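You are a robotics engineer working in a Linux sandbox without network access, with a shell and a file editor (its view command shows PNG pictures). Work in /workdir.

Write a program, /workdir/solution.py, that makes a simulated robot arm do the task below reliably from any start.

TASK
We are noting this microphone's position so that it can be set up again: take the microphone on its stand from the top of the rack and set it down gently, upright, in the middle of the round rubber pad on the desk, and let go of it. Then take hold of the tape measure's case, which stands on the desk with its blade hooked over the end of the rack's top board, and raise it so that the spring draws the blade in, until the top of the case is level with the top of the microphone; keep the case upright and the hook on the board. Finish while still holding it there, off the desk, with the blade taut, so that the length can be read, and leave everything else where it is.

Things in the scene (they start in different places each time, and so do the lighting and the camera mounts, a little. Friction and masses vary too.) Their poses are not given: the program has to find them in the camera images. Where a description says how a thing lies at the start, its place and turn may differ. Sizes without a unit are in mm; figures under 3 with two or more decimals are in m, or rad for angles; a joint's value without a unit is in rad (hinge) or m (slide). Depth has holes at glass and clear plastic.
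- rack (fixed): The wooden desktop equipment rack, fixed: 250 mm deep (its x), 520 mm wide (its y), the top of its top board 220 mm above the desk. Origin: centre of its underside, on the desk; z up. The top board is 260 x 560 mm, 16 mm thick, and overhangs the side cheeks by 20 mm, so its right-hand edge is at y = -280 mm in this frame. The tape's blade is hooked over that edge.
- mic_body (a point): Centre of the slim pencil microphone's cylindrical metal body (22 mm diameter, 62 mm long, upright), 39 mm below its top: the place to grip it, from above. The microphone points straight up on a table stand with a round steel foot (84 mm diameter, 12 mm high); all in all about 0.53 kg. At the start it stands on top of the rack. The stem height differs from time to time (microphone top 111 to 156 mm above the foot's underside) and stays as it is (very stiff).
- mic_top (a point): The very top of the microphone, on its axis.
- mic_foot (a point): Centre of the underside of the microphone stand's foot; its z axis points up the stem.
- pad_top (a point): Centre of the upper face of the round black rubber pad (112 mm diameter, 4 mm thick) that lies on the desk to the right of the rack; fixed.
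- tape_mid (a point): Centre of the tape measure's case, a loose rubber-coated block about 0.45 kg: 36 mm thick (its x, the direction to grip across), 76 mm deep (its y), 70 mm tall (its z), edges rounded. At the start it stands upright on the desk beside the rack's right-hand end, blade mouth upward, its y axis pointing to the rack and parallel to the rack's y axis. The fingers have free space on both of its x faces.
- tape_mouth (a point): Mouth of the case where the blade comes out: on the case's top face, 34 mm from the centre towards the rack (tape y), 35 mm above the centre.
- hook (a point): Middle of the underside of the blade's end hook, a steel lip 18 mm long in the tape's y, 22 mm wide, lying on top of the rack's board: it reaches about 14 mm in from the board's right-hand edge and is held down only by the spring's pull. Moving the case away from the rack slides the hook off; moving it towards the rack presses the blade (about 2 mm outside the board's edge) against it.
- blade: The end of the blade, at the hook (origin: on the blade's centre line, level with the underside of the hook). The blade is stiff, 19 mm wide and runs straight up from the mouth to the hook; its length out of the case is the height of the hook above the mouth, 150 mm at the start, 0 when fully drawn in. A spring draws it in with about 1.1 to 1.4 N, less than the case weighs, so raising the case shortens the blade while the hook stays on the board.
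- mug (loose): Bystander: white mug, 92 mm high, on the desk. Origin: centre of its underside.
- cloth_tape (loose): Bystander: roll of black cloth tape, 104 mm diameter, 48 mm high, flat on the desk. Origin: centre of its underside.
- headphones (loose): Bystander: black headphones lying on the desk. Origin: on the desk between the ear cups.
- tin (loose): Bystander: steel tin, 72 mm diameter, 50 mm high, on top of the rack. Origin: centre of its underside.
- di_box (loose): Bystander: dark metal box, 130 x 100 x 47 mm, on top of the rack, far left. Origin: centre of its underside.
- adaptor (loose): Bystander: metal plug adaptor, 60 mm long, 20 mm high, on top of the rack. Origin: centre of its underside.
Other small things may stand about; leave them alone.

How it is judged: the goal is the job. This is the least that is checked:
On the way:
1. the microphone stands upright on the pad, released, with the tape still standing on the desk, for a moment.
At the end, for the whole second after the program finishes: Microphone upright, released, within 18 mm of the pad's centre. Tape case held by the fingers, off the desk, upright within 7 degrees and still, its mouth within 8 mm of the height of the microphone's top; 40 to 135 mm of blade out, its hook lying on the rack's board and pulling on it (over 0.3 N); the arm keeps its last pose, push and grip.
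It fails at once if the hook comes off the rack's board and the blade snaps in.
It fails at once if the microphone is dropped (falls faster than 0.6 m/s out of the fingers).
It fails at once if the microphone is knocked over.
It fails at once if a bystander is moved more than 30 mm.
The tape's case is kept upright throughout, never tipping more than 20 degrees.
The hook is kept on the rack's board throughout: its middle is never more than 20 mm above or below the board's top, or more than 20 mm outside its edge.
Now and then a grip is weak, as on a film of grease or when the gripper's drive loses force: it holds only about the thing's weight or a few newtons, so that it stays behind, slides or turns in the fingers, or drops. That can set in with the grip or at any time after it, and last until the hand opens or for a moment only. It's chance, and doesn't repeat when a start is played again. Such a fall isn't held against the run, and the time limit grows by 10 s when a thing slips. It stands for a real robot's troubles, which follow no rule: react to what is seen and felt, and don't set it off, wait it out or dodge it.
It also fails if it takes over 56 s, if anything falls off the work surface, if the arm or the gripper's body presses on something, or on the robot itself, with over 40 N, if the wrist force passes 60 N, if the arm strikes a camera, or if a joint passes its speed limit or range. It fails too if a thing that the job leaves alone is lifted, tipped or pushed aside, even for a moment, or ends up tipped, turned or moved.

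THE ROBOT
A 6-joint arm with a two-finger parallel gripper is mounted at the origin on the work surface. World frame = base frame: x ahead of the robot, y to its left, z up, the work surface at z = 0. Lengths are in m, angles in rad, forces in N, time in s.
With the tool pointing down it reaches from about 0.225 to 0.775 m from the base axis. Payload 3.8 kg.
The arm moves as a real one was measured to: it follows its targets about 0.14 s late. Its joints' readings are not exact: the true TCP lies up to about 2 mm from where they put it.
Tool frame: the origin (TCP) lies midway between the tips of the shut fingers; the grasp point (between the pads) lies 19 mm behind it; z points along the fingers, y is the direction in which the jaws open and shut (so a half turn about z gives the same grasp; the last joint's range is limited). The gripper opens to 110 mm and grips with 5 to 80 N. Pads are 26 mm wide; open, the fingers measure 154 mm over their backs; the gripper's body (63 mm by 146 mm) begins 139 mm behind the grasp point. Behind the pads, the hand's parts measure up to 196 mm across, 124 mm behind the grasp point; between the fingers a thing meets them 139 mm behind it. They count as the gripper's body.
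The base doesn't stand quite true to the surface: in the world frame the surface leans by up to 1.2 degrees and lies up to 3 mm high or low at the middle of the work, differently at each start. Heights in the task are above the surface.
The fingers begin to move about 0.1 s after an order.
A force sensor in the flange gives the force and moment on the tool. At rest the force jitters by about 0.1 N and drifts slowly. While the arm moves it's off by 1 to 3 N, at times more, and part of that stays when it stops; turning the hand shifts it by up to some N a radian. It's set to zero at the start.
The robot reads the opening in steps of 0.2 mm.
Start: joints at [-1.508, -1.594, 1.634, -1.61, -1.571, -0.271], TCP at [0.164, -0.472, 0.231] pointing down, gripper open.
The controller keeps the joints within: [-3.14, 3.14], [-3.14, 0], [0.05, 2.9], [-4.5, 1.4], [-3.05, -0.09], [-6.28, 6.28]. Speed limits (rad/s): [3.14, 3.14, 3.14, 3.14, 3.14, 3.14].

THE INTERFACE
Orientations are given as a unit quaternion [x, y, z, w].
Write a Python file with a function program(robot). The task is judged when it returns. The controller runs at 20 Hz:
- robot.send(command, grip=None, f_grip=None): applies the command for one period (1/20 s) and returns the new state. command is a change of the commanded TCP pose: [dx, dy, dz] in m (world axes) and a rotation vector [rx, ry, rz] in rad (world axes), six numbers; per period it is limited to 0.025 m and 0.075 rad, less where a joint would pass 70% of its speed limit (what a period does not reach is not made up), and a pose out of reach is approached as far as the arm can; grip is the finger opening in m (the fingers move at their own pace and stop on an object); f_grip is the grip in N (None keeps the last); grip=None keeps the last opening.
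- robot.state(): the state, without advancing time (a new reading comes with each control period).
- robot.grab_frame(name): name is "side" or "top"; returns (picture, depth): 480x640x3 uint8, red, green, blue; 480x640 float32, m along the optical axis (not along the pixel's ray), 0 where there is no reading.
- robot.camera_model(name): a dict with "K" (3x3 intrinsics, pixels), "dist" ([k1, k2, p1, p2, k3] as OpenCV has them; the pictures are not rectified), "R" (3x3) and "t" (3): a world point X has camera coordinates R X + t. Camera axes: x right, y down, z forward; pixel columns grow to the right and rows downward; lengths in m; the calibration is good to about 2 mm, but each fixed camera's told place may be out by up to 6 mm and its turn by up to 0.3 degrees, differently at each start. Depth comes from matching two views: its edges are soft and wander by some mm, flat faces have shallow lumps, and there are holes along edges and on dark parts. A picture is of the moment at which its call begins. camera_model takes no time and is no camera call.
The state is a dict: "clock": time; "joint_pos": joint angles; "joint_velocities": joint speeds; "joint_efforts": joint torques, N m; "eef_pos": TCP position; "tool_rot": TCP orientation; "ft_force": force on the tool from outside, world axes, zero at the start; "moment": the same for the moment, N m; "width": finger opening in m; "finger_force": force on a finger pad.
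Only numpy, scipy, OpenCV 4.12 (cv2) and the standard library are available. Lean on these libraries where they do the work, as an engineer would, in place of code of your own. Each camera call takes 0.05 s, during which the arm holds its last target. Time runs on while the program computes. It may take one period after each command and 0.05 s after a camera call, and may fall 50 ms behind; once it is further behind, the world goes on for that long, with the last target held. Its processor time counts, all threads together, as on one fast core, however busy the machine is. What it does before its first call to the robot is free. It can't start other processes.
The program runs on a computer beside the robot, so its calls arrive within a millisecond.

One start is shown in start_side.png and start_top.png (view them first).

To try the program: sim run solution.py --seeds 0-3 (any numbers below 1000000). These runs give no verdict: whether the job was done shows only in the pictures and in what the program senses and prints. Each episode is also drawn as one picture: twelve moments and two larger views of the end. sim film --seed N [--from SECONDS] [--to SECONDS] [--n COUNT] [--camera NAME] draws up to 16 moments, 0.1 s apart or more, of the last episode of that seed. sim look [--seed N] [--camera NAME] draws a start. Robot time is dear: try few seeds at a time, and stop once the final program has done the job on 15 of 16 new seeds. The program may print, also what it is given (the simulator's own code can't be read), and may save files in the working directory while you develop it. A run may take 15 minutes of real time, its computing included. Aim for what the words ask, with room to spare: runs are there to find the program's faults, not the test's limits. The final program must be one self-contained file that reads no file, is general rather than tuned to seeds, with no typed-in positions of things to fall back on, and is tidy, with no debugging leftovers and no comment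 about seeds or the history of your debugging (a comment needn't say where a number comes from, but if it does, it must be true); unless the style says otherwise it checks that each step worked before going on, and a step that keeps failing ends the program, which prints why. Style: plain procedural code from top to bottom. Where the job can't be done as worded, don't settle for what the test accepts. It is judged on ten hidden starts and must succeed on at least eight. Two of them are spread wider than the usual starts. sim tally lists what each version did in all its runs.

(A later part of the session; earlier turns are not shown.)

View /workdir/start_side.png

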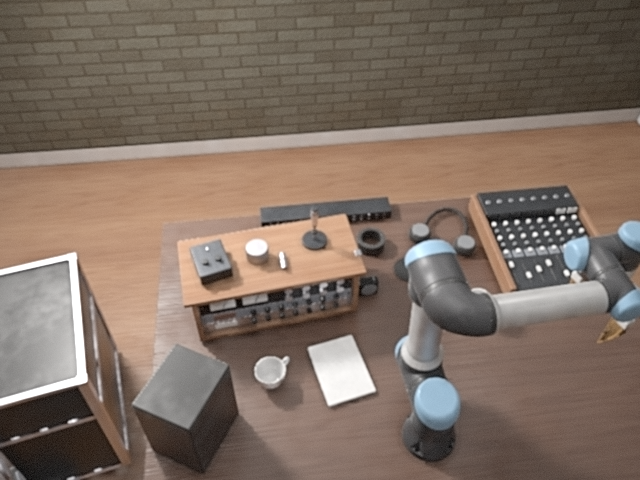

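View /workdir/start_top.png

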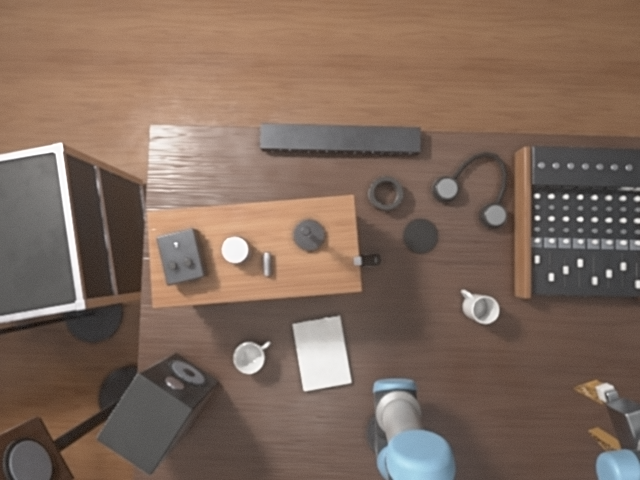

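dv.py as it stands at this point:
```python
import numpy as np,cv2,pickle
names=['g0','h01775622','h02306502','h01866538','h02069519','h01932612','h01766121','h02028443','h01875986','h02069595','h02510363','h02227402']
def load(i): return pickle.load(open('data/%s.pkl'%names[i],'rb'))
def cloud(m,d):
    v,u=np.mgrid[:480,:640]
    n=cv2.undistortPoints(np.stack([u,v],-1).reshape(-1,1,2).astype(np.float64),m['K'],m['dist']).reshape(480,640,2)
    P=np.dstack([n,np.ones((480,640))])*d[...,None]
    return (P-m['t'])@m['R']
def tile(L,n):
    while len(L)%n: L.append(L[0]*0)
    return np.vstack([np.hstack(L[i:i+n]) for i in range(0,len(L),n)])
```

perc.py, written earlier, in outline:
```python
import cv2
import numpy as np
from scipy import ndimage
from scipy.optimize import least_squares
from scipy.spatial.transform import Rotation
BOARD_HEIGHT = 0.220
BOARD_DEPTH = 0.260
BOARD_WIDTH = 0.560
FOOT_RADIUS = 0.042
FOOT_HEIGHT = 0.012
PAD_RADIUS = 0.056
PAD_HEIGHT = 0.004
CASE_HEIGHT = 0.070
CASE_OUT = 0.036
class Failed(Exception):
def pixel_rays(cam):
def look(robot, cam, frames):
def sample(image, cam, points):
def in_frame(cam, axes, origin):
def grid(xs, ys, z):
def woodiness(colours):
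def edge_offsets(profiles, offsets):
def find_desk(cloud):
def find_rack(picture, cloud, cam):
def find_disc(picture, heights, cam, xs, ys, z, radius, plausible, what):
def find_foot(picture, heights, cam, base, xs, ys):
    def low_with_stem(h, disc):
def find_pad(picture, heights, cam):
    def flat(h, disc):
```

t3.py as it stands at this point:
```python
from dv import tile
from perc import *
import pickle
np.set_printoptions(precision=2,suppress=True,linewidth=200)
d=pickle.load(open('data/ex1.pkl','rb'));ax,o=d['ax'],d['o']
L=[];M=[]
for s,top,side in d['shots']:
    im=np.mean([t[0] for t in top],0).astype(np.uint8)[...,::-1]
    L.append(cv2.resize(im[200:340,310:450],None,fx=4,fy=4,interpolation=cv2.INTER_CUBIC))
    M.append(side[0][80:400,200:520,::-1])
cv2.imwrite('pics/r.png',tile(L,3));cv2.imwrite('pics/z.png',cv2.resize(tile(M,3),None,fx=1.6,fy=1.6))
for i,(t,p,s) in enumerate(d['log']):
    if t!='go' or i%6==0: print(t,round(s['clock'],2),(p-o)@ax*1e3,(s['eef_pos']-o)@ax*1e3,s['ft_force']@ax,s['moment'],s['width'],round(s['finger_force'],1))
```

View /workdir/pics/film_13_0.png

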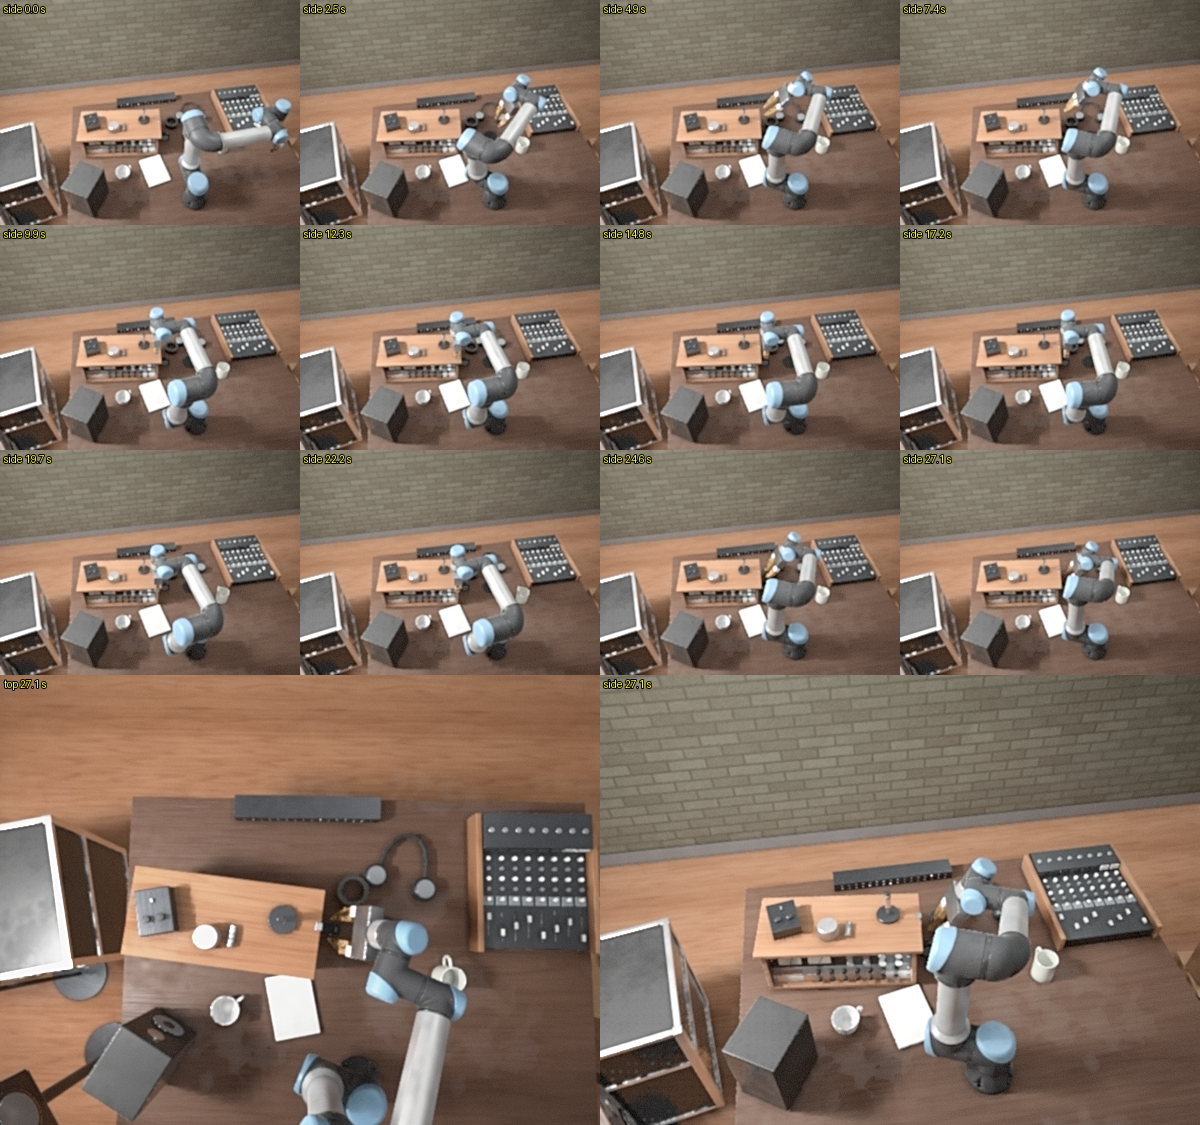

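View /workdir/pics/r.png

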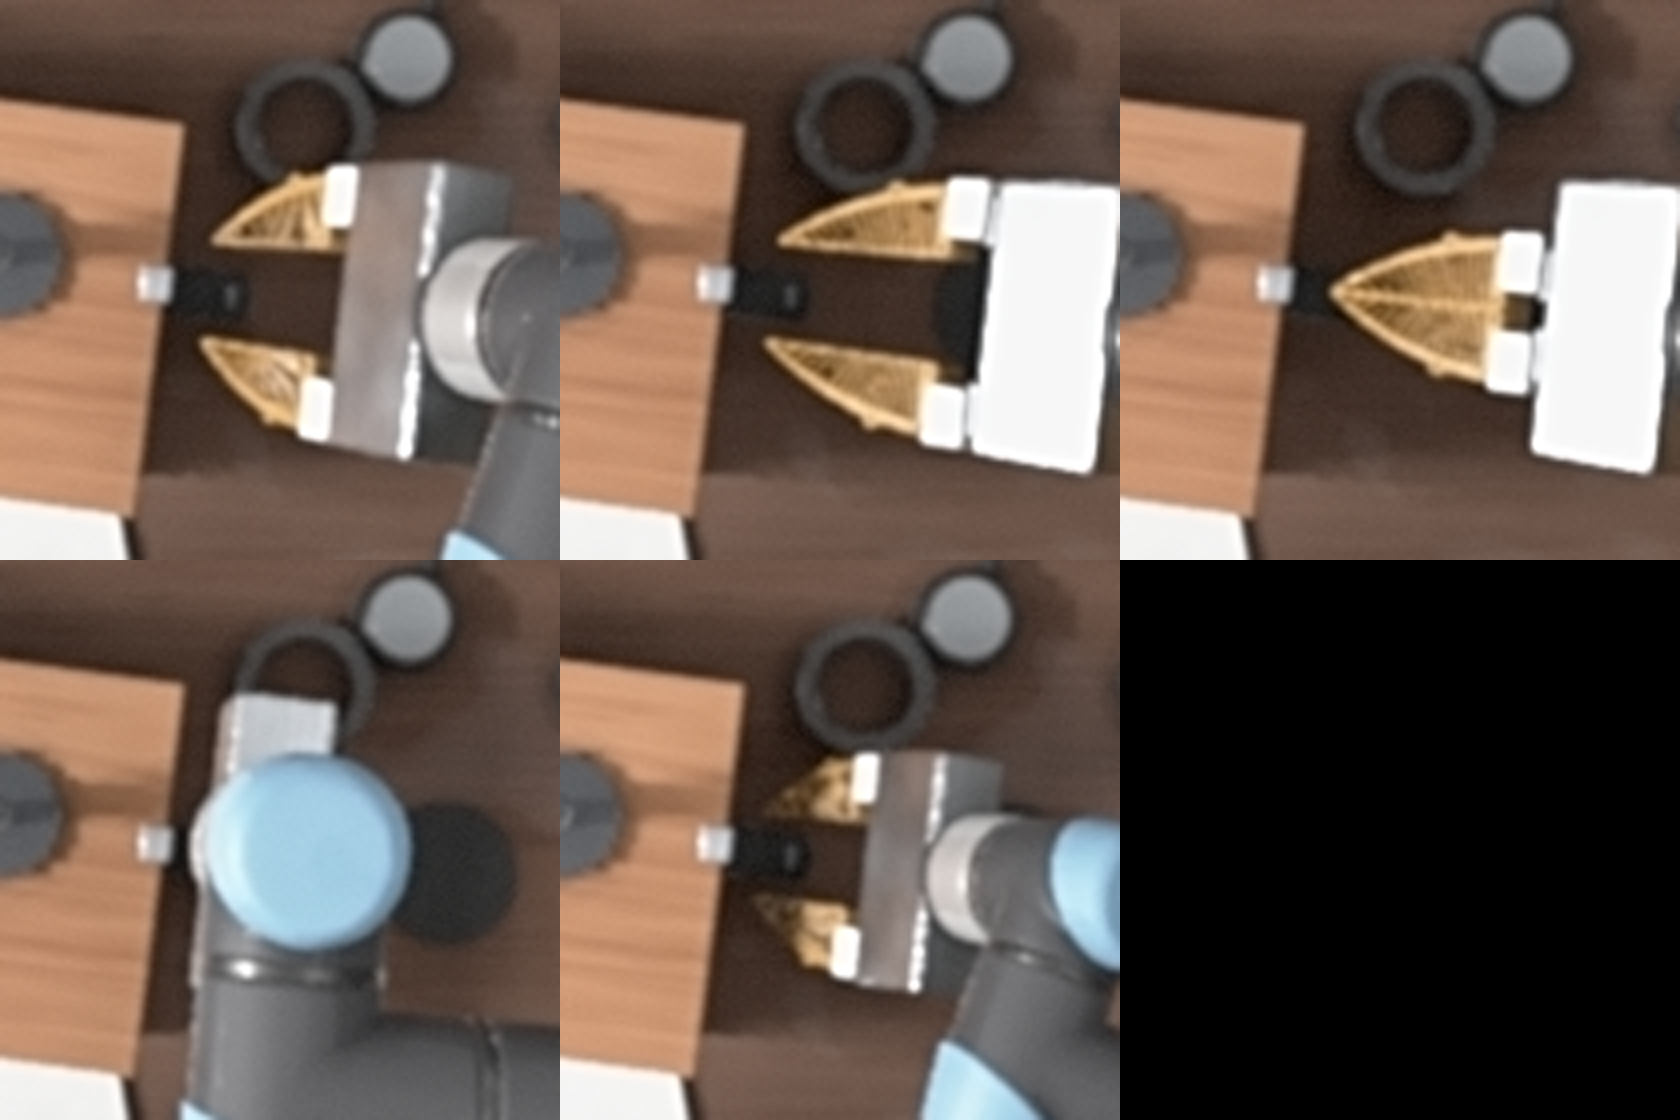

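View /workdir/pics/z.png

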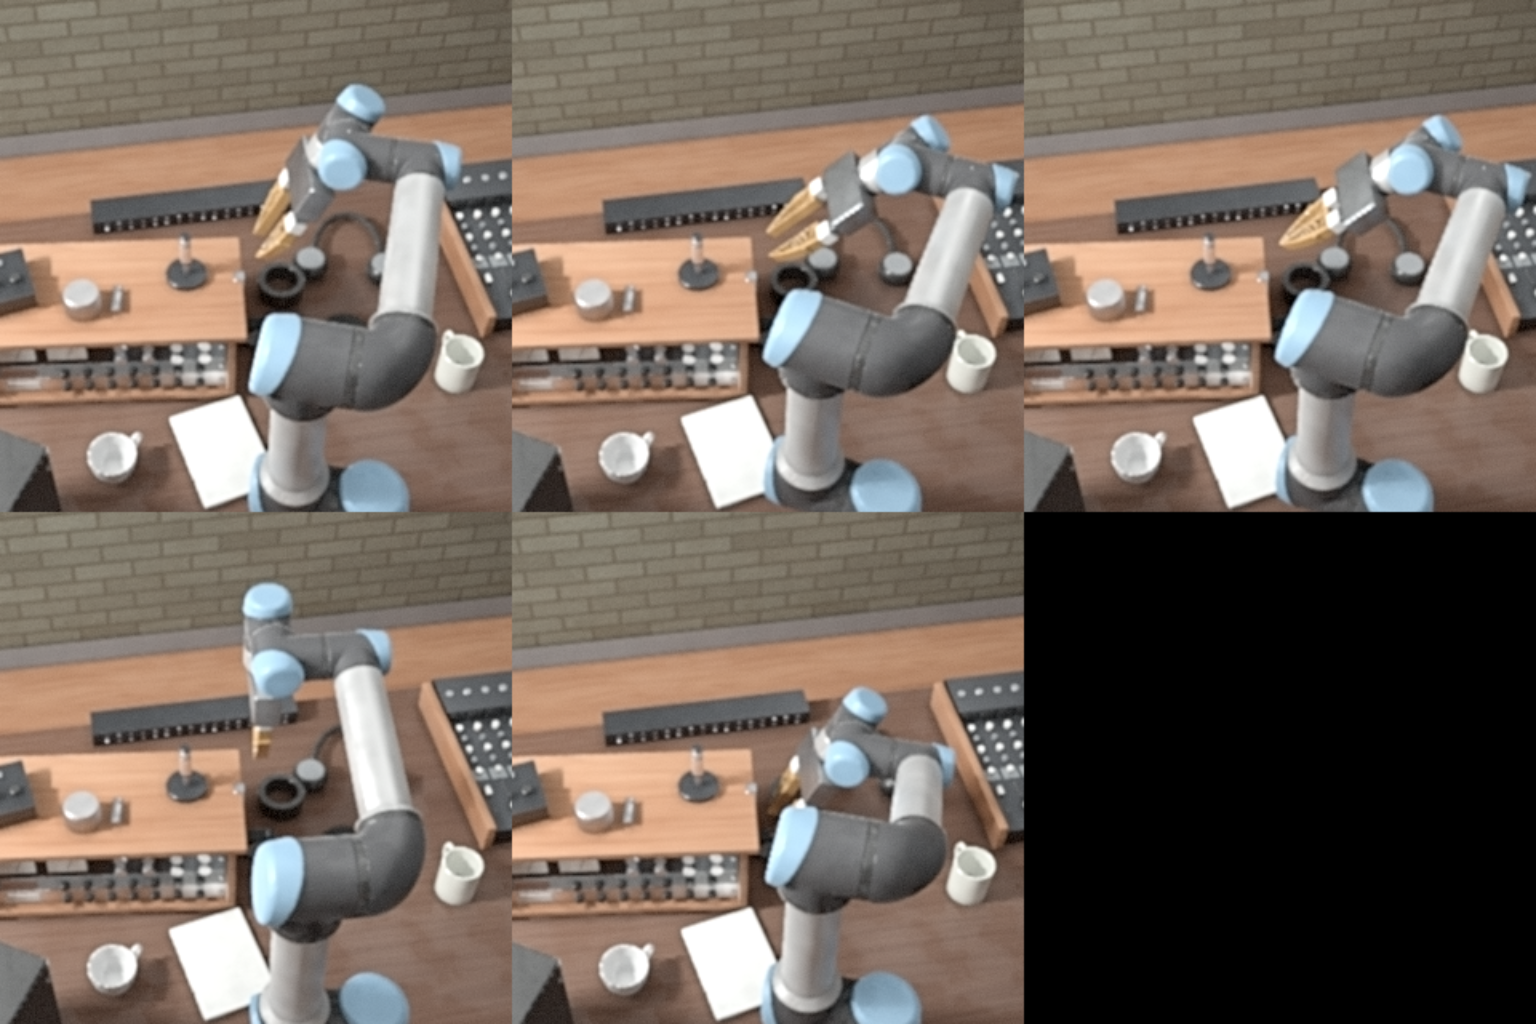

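```bash
cd /workdir; python3 - <<'E'
s=open('perc.py').read()
import re
s=re.sub(r"\n    print\('   .*","",s)
s=re.sub(r"\n    offsets = np.arange\(-0.007, 0.007, 0.0005\)\n    sides.*","",s)
s+='''

# ---------------------------------------------------------------- moving
PERIOD = 0.05
UP = np.array([0.0, 0.0, 1.0])
UPRIGHT = Rotation.from_matrix([[0, 1, 0], [1, 0, 0], [0, 0, -1]])
LEANING = Rotation.from_euler("x", 25, degrees=True) * UPRIGHT

def sense(arm, state):
    arm["tcp"] = (state["eef_pos"] - arm["origin"]) @ arm["axes"]
    arm["force"] = state["ft_force"] @ arm["axes"]
    arm["width"] = state["width"]
    arm["squeeze"] = state["finger_force"]

def step(arm, pos, rot, **fingers):
    turn = (rot * arm["rot"].inv()).as_rotvec()
    sense(arm, arm["robot"].send(np.r_[arm["axes"] @ (pos - arm["pos"]), arm["axes"] @ turn], **fingers))
    arm["pos"], arm["rot"] = np.array(pos, float), rot

def hold(arm, seconds, **fingers):
    forces = []
    for _ in range(round(seconds / PERIOD)):
        step(arm, arm["pos"], arm["rot"], **fingers)
        forces.append(arm["force"])
    return np.mean(forces[len(forces) // 2:], axis=0)

def move(arm, goal, rot=None, speed=0.4, accel=1.2, **fingers):
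    p0, r0 = arm["pos"], arm["rot"]
    turn = np.zeros(3) if rot is None else (rot * r0.inv()).as_rotvec()
    d = np.linalg.norm(goal - p0)
    n = int(np.ceil(max(1.5 * d / speed, 1.5 * np.linalg.norm(turn) / 0.9, np.sqrt(6 * d / accel), 0.1) / PERIOD))
    for u in np.arange(1, n + 1) / n:
        u = u * u * (3 - 2 * u)
        step(arm, p0 + u * (goal - p0), Rotation.from_rotvec(u * turn) * r0, **fingers)

def touch(arm, direction, travel, what, speed=0.015, back=0.004):
    direction=np.array(direction,float)
    recent = [hold(arm, 0.25)] * 6
    for _ in range(int(travel / speed / PERIOD)):
        step(arm, arm["pos"] + direction * speed * PERIOD, arm["rot"])
        if (np.median(recent[-8:], axis=0) - arm["force"]) @ direction > 2.5:
            contact = arm["tcp"]
            step(arm, contact - back * direction, arm["rot"])
            return contact
        recent.append(arm["force"])
    raise Failed("felt nothing where " + what + " should be")

def program(robot):
    np.set_printoptions(precision=4,suppress=True)
    cam = robot.camera_model("top"); cam["rays"] = pixel_rays(cam)
    pic, cl = look(robot, cam, 5)
    ax, o = find_rack(pic, cl, cam); c = in_frame(cam, ax, o); loc = (cl - o) @ ax; h = loc[..., 2]
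    foot = find_foot(pic, h, c, .22, np.arange(-.14, .14, .002), np.arange(-.01, .56, .002))
    pad = find_pad(pic, h, c); case = find_case(pic, h, c)
    m = np.linalg.norm(loc[..., :2] - foot[:2], axis=-1) < .015
    guess = np.sort(h[m])[-5:].mean() - .22
    s = robot.state()
    arm = dict(robot=robot, axes=ax, origin=o, rot=Rotation.from_matrix(ax.T) * Rotation.from_quat(s["tool_rot"]))
    sense(arm, s); arm["pos"] = arm["tcp"]
    robot.note(ax=ax,o=o)
    A = lambda *p: np.array(p)
    move(arm, A(-.105, -.1, .28), UPRIGHT, grip=0, f_grip=20)
    move(arm, A(-.105, .025, .24))
    z = touch(arm, -UP, .04, "top")[2]
    move(arm, A(-.16, .025, z + .01)); move(arm, A(-.16, .025, z - .008))
    x = touch(arm, (1, 0, 0), .045, "front")[0]
    move(arm, A(x-.015, -.035, z - .008)); move(arm, A(-.105, -.035, z - .008))
    y = touch(arm, (0, 1, 0), .045, "right")[1]
    move(arm, A(-.105, -.035, z + .03))
    move(arm, A(x+.28, -.035, z + .03));move(arm, A(x+.28, .025, z - .008))
    x2 = touch(arm, (-1, 0, 0), .045, "back")[0]
    move(arm, A(x+.28, .025, z + .05))
    print('touch', x, x2, y, z, 'half', (x2 - x - .26) / 2)
    off = A((x + x2) / 2, y + .013, z - .22)
    arm["origin"] = o + ax @ off; arm["pos"] = arm["pos"] - off
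    robot.note(off=off)
    move(arm, A(.1, .025, .40))
    move(arm, A(*foot[:2], .22 + guess + .018))
    H = touch(arm, -UP, .05, "mic", speed=.012)[2] - .22
    print('off', off, 'guess', guess, 'H', H, robot.state()['clock'])
    hold(arm, .4, grip=.06)
    move(arm, A(*foot[:2], .22 + H - .058))
    f0 = hold(arm, .4); robot.note(tag='close')
    hold(arm, .8, grip=0, f_grip=40)
    move(arm, arm["pos"] + .02 * UP); f1 = hold(arm, .3)
    print('mic', f1 - f0, arm['width'], arm['squeeze'])
    move(arm, A(*pad[:2], arm["pos"][2]), speed=.3, accel=.8)
    move(arm, A(*pad[:2], .004 + H - .058 + .02), speed=.3, accel=.8)
    zc = touch(arm, -UP, .04, "pad", speed=.012, back=0)[2]
    print('pad contact', zc - (.004 + H - .058))
    hold(arm, .2); robot.note(tag='open'); hold(arm, .5, grip=.06)
    move(arm, A(*pad[:2], .21)); move(arm, A(pad[0], pad[1] - .03, .24), LEANING, grip=.07); hold(arm, .3)
    look(robot, cam, 4)
    move(arm, A(case[0], -.075, .2)); move(arm, A(case[0], -.06, .1)); hold(arm, .3); look(robot, cam, 4)
    move(arm, A(case[0], -.049, .043) + LEANING.apply([0, 0, .019]))
    f0 = hold(arm, .4); robot.note(tag='close')
    hold(arm, .8, grip=0, f_grip=40); look(robot, cam, 5)
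    move(arm, arm["pos"] + (H + .004 - .07) * UP, speed=.06); f1 = hold(arm, .5); look(robot, cam, 5)
    print('case', f1 - f0, arm['width'], arm['squeeze'])
    robot.note(foot=foot,pad=pad,case=case,H=H)
'''
open('v1.py','w').write(s)
open('wrap.py','w').write('''
import pickle
_program=program
class _Rec:
    def __init__(s,r): s.r=r; s.log=[]; s.frames=[]; s.notes={}
    def send(s,c,**k):
        st=s.r.send(c,**k); s.log.append((np.array(c),k,st)); return st
    def state(s): return s.r.state()
    def camera_model(s,n): return s.r.camera_model(n)
    def note(s,**k): s.notes.update(k)
    def grab_frame(s,n):
        st=s.r.state(); f=s.r.grab_frame(n); s.frames.append((st,f)); return f
def program(robot):
    r=_Rec(robot)
    try: _program(r)
    finally:
        m=robot.camera_model('top'); n='%08d'%int(abs(m['t'][0])*1e7)
        pickle.dump(dict(log=r.log,frames=r.frames,notes=r.notes,cam=m),open('data/r%s.pkl'%n,'wb')); print('rec',n)
''')
E
cat v1.py wrap.py > dev.py; sim run dev.py --seeds 0-3
```

```text
seed 0: ran (37.33 s, 0.12 s of it while the program computed)
  peaks (forces smoothed over 0.04 s; joint_speed as a share of its limit): {'wrist_N': 17.68, 'joint_speed': 0.44}
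  printed:
    touch -0.13538014093482262 0.13631576936773812 -0.013363439675751284 0.21062714123647847 half 0.005847955151280365
    off [ 0.0005 -0.0004 -0.0094] guess 0.11423696831240557 H 0.11894550722187844 18.775
    mic [ 0.0277 -0.0009 -6.9552] 0.019328 39.99860457777686
    pad contact -0.00032689452119345763
    case [ 0.5363 -0.392  -4.6956] 0.034126000000000004 39.99817300004736
    rec 01939950
seed 1: ran (37.29 s, 0.09 s of it while the program computed)
  peaks (forces smoothed over 0.04 s; joint_speed as a share of its limit): {'wrist_N': 14.69, 'joint_speed': 0.4}
  printed:
    touch -0.13314057207336652 0.13846173918797702 -0.01976977789118559 0.2234297379720472 half 0.005801155630671767
    off [ 0.0027 -0.0068  0.0034] guess 0.1309273363687329 H 0.13076793212747442 18.2417
    mic [ 0.176   0.5651 -5.5964] 0.019328 39.997397074080254
    pad contact 0.0014317401629505844
    case [-0.0571 -0.3072 -4.8564] 0.034126000000000004 39.99822117719049
    rec 01775622
seed 2: ran (37.4 s, 0.15 s of it while the program computed)
  peaks (forces smoothed over 0.04 s; joint_speed as a share of its limit): {'wrist_N': 12.36, 'joint_speed': 0.41}
  printed:
    touch -0.13682048091343707 0.13432945193717802 -0.014640115822763249 0.2165846944471124 half 0.005574966425307526
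    off [-0.0012 -0.0016 -0.0034] guess 0.13651772665804177 H 0.13891296847652582 18.35
    mic [ 0.4262  0.2564 -5.5178] 0.019328 39.99902299553469
    pad contact 0.00031025236623942465
    case [ 0.4037 -0.1316 -4.4396] 0.034126000000000004 39.99745737871282
    rec 02306502
seed 3: ran (38.79 s, 0.14 s of it while the program computed)
  peaks (forces smoothed over 0.04 s; joint_speed as a share of its limit): {'wrist_N': 10.94, 'joint_speed': 0.39}
  printed:
    touch -0.13377116694104324 0.1373549399131243 -0.0094494456512925 0.20749454970815037 half 0.0055630534270837695
    off [ 0.0018  0.0036 -0.0125] guess 0.14862527875872908 H 0.15406942921871683 19.1917
    mic [-0.0409 -0.0351 -5.8539] 0.019328 39.99777042187816
    pad contact -0.0016738662968566603
    case [ 0.1968 -0.249  -3.9566] 0.033975000000000005 39.995785069913836
    rec 01866538
seed 0 drawn, picture: /workdir/pics/film_17_0.png
seed 1 drawn, picture: /workdir/pics/film_17_1.png
seed 2 drawn, picture: /workdir/pics/film_17_2.png
seed 3 drawn, picture: /workdir/pics/film_17_3.png
4 run
```

```bash
cd /workdir; cat > t4.py <<'E'
from dv import tile,cloud
from perc import *
import pickle,sys
np.set_printoptions(precision=2,suppress=True,linewidth=200)
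L=[];P=[]
for n in sys.argv[1:]:
    d=pickle.load(open('data/r%s.pkl'%n,'rb'));N=d['notes'];ax,o=N['ax'],N['o'];cam=d['cam'];c=in_frame(cam,ax,o)
    fr=d['frames'];G=[fr[5:9],fr[9:13],fr[13:18],fr[18:23]]
    row=[];row2=[]
    for k,g in enumerate(G):
        pic=np.mean([f[1][0] for f in g],0);D=np.array([f[1][1] for f in g]);D=np.where((D>0).sum(0)>2,D.sum(0)/np.maximum((D>0).sum(0),1),np.nan)
        h=((cloud(cam,D)-o)@ax)[...,2]
        ctr=[np.r_[N['pad'][:2],.016],N['case'],N['case'],np.r_[N['case'][:2],N['H']+.004]][k]
        pts=grid(ctr[0]+np.arange(.07,-.07,-.0007),ctr[1]+np.arange(.07,-.07,-.0007),ctr[2])
        a=sample(pic,c,pts).astype(np.uint8)[...,::-1];hh=sample(h,c,pts)
        v=(hh/.17 if k==0 else (hh-ctr[2]+.03)/.06)
        b=cv2.applyColorMap(np.clip(np.nan_to_num(v)*255,0,255).astype(np.uint8),cv2.COLORMAP_TURBO);b[np.isnan(hh)]=0
        L+=[a,b]
        if k: 
            q=sample(h,c,grid(ctr[0]+np.arange(-.008,.0081,.002),np.arange(-.06,-.024,.002),ctr[2]));print(n,k,(np.nanmedian(q)-ctr[2])*1e3,np.isnan(q).mean(),np.nanmedian(q,0)*1e3-ctr[2]*1e3)
    im=np.full((300,1600,3),255,np.uint8)
    t=np.array([s['clock'] for _,_,s in d['log']]);F=np.array([s['ft_force']@ax for _,_,s in d['log']]);z=np.array([(s['eef_pos']-o)@ax for _,_,s in d['log']])[:,2]
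    for y in range(-10,11,5): cv2.line(im,(0,150-y*12),(1600,150-y*12),(200,200,200))
    for y,col in ((F[:,0],(0,0,255)),(F[:,1],(0,160,0)),(F[:,2],(255,0,0)),(z*50-10,(0,0,0)),(np.array([s['finger_force'] for _,_,s in d['log']])/4,(200,0,200))):
        cv2.polylines(im,[np.c_[(t-17)*72,150-y*12].astype(np.int32)],0,col)
    P.append(im)
cv2.imwrite('pics/r.png',tile(L,8));cv2.imwrite('pics/z.png',tile(P,1))
E
python3 t4.py 01939950 01775622 02306502 01866538
```

View /workdir/pics/r.png

View /workdir/pics/z.png

View /workdir/pics/film_17_0.png

```text
01939950 1 -2.057172060012824 0.012345679012345678 [-0.02 -1.15 -1.27 -2.1  -1.72 -2.43 -2.92 -2.67 -3.22 -3.12 -3.09 -2.35 -0.76 -0.5  -0.87 -0.57  0.13  1.25]
01939950 2 0.02984732389449407 0.0 [ 0.91  0.61  0.7  -0.18 -0.46 -0.5  -0.07 -0.03 -0.71 -0.49 -0.72 -1.01  0.02 -0.44  0.04  0.69  1.5   2.86]
01939950 3 -1.558301203907403 0.0 [ 0.05 -0.26 -0.94 -1.31 -1.06 -1.56 -1.6  -1.32 -2.02 -2.19 -2.52 -3.14 -3.17 -2.13 -1.46 -0.89 -1.07 -0.41]
01775622 1 0.2613592147827082 0.0 [-0.54  0.2   0.2  -0.23  0.59  0.35  0.69  1.72  0.89  0.13  0.17 -0.2   0.2   0.63  1.34  0.83  0.08  0.47]
01775622 2 -0.2756711840629644 0.0 [-0.83  0.46  0.18 -0.16 -0.   -0.24 -0.5  -1.29 -0.8  -0.85 -0.12  0.02 -0.01 -0.01 -0.21 -0.49 -0.59 -0.18]
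01775622 3 -0.8428369269357916 0.0 [-1.44 -0.62 -0.39 -0.37 -0.26 -0.58 -0.93 -0.95 -1.06 -1.21 -1.65 -1.57 -1.11 -0.58 -0.73 -0.73 -0.16  0.16]
02306502 1 -0.24425208568573664 0.12962962962962962 [ 1.59  1.24  1.67  1.32  1.18  0.51 -0.91 -1.34 -1.   -1.   -1.32 -2.49 -2.24 -2.29 -2.93 -1.19  4.76 12.47]
02306502 2 -0.09085953235626887 0.030864197530864196 [ 0.14  1.59  1.48  1.2   0.83 -0.22 -0.12  0.15 -0.57 -1.57 -1.54 -0.65 -1.31 -1.37 -1.18  0.89  1.95  4.51]
02306502 3 0.9732996623596779 0.12962962962962962 [ 1.33  2.22  2.25  2.24  2.01  1.69  1.67  1.14  1.16  0.97 -0.1  -0.62 -0.64 -0.25  0.3  -0.48 -1.59 -1.51]
01866538 1 -0.5113032460212774 0.018518518518518517 [-3.28 -2.66 -2.09 -1.82 -1.5  -1.47 -1.13 -0.76 -0.2  -0.13  0.38  1.26  2.    1.81  2.14  2.54  2.76  6.14]
01866538 2 0.6442296504974299 0.14814814814814814 [-0.58 -0.68 -0.44  0.03  0.28  0.81  1.01  0.13  0.83  2.24  1.66  0.74  0.8   0.57  0.24  0.66  2.24  6.88]
01866538 3 -3.442493498273108 0.0 [-4.09 -3.47 -3.91 -4.17 -5.04 -4.85 -4.44 -3.95 -3.53 -3.23 -3.36 -2.82 -1.02 -0.42 -0.46  0.15  0.05  0.07]
```

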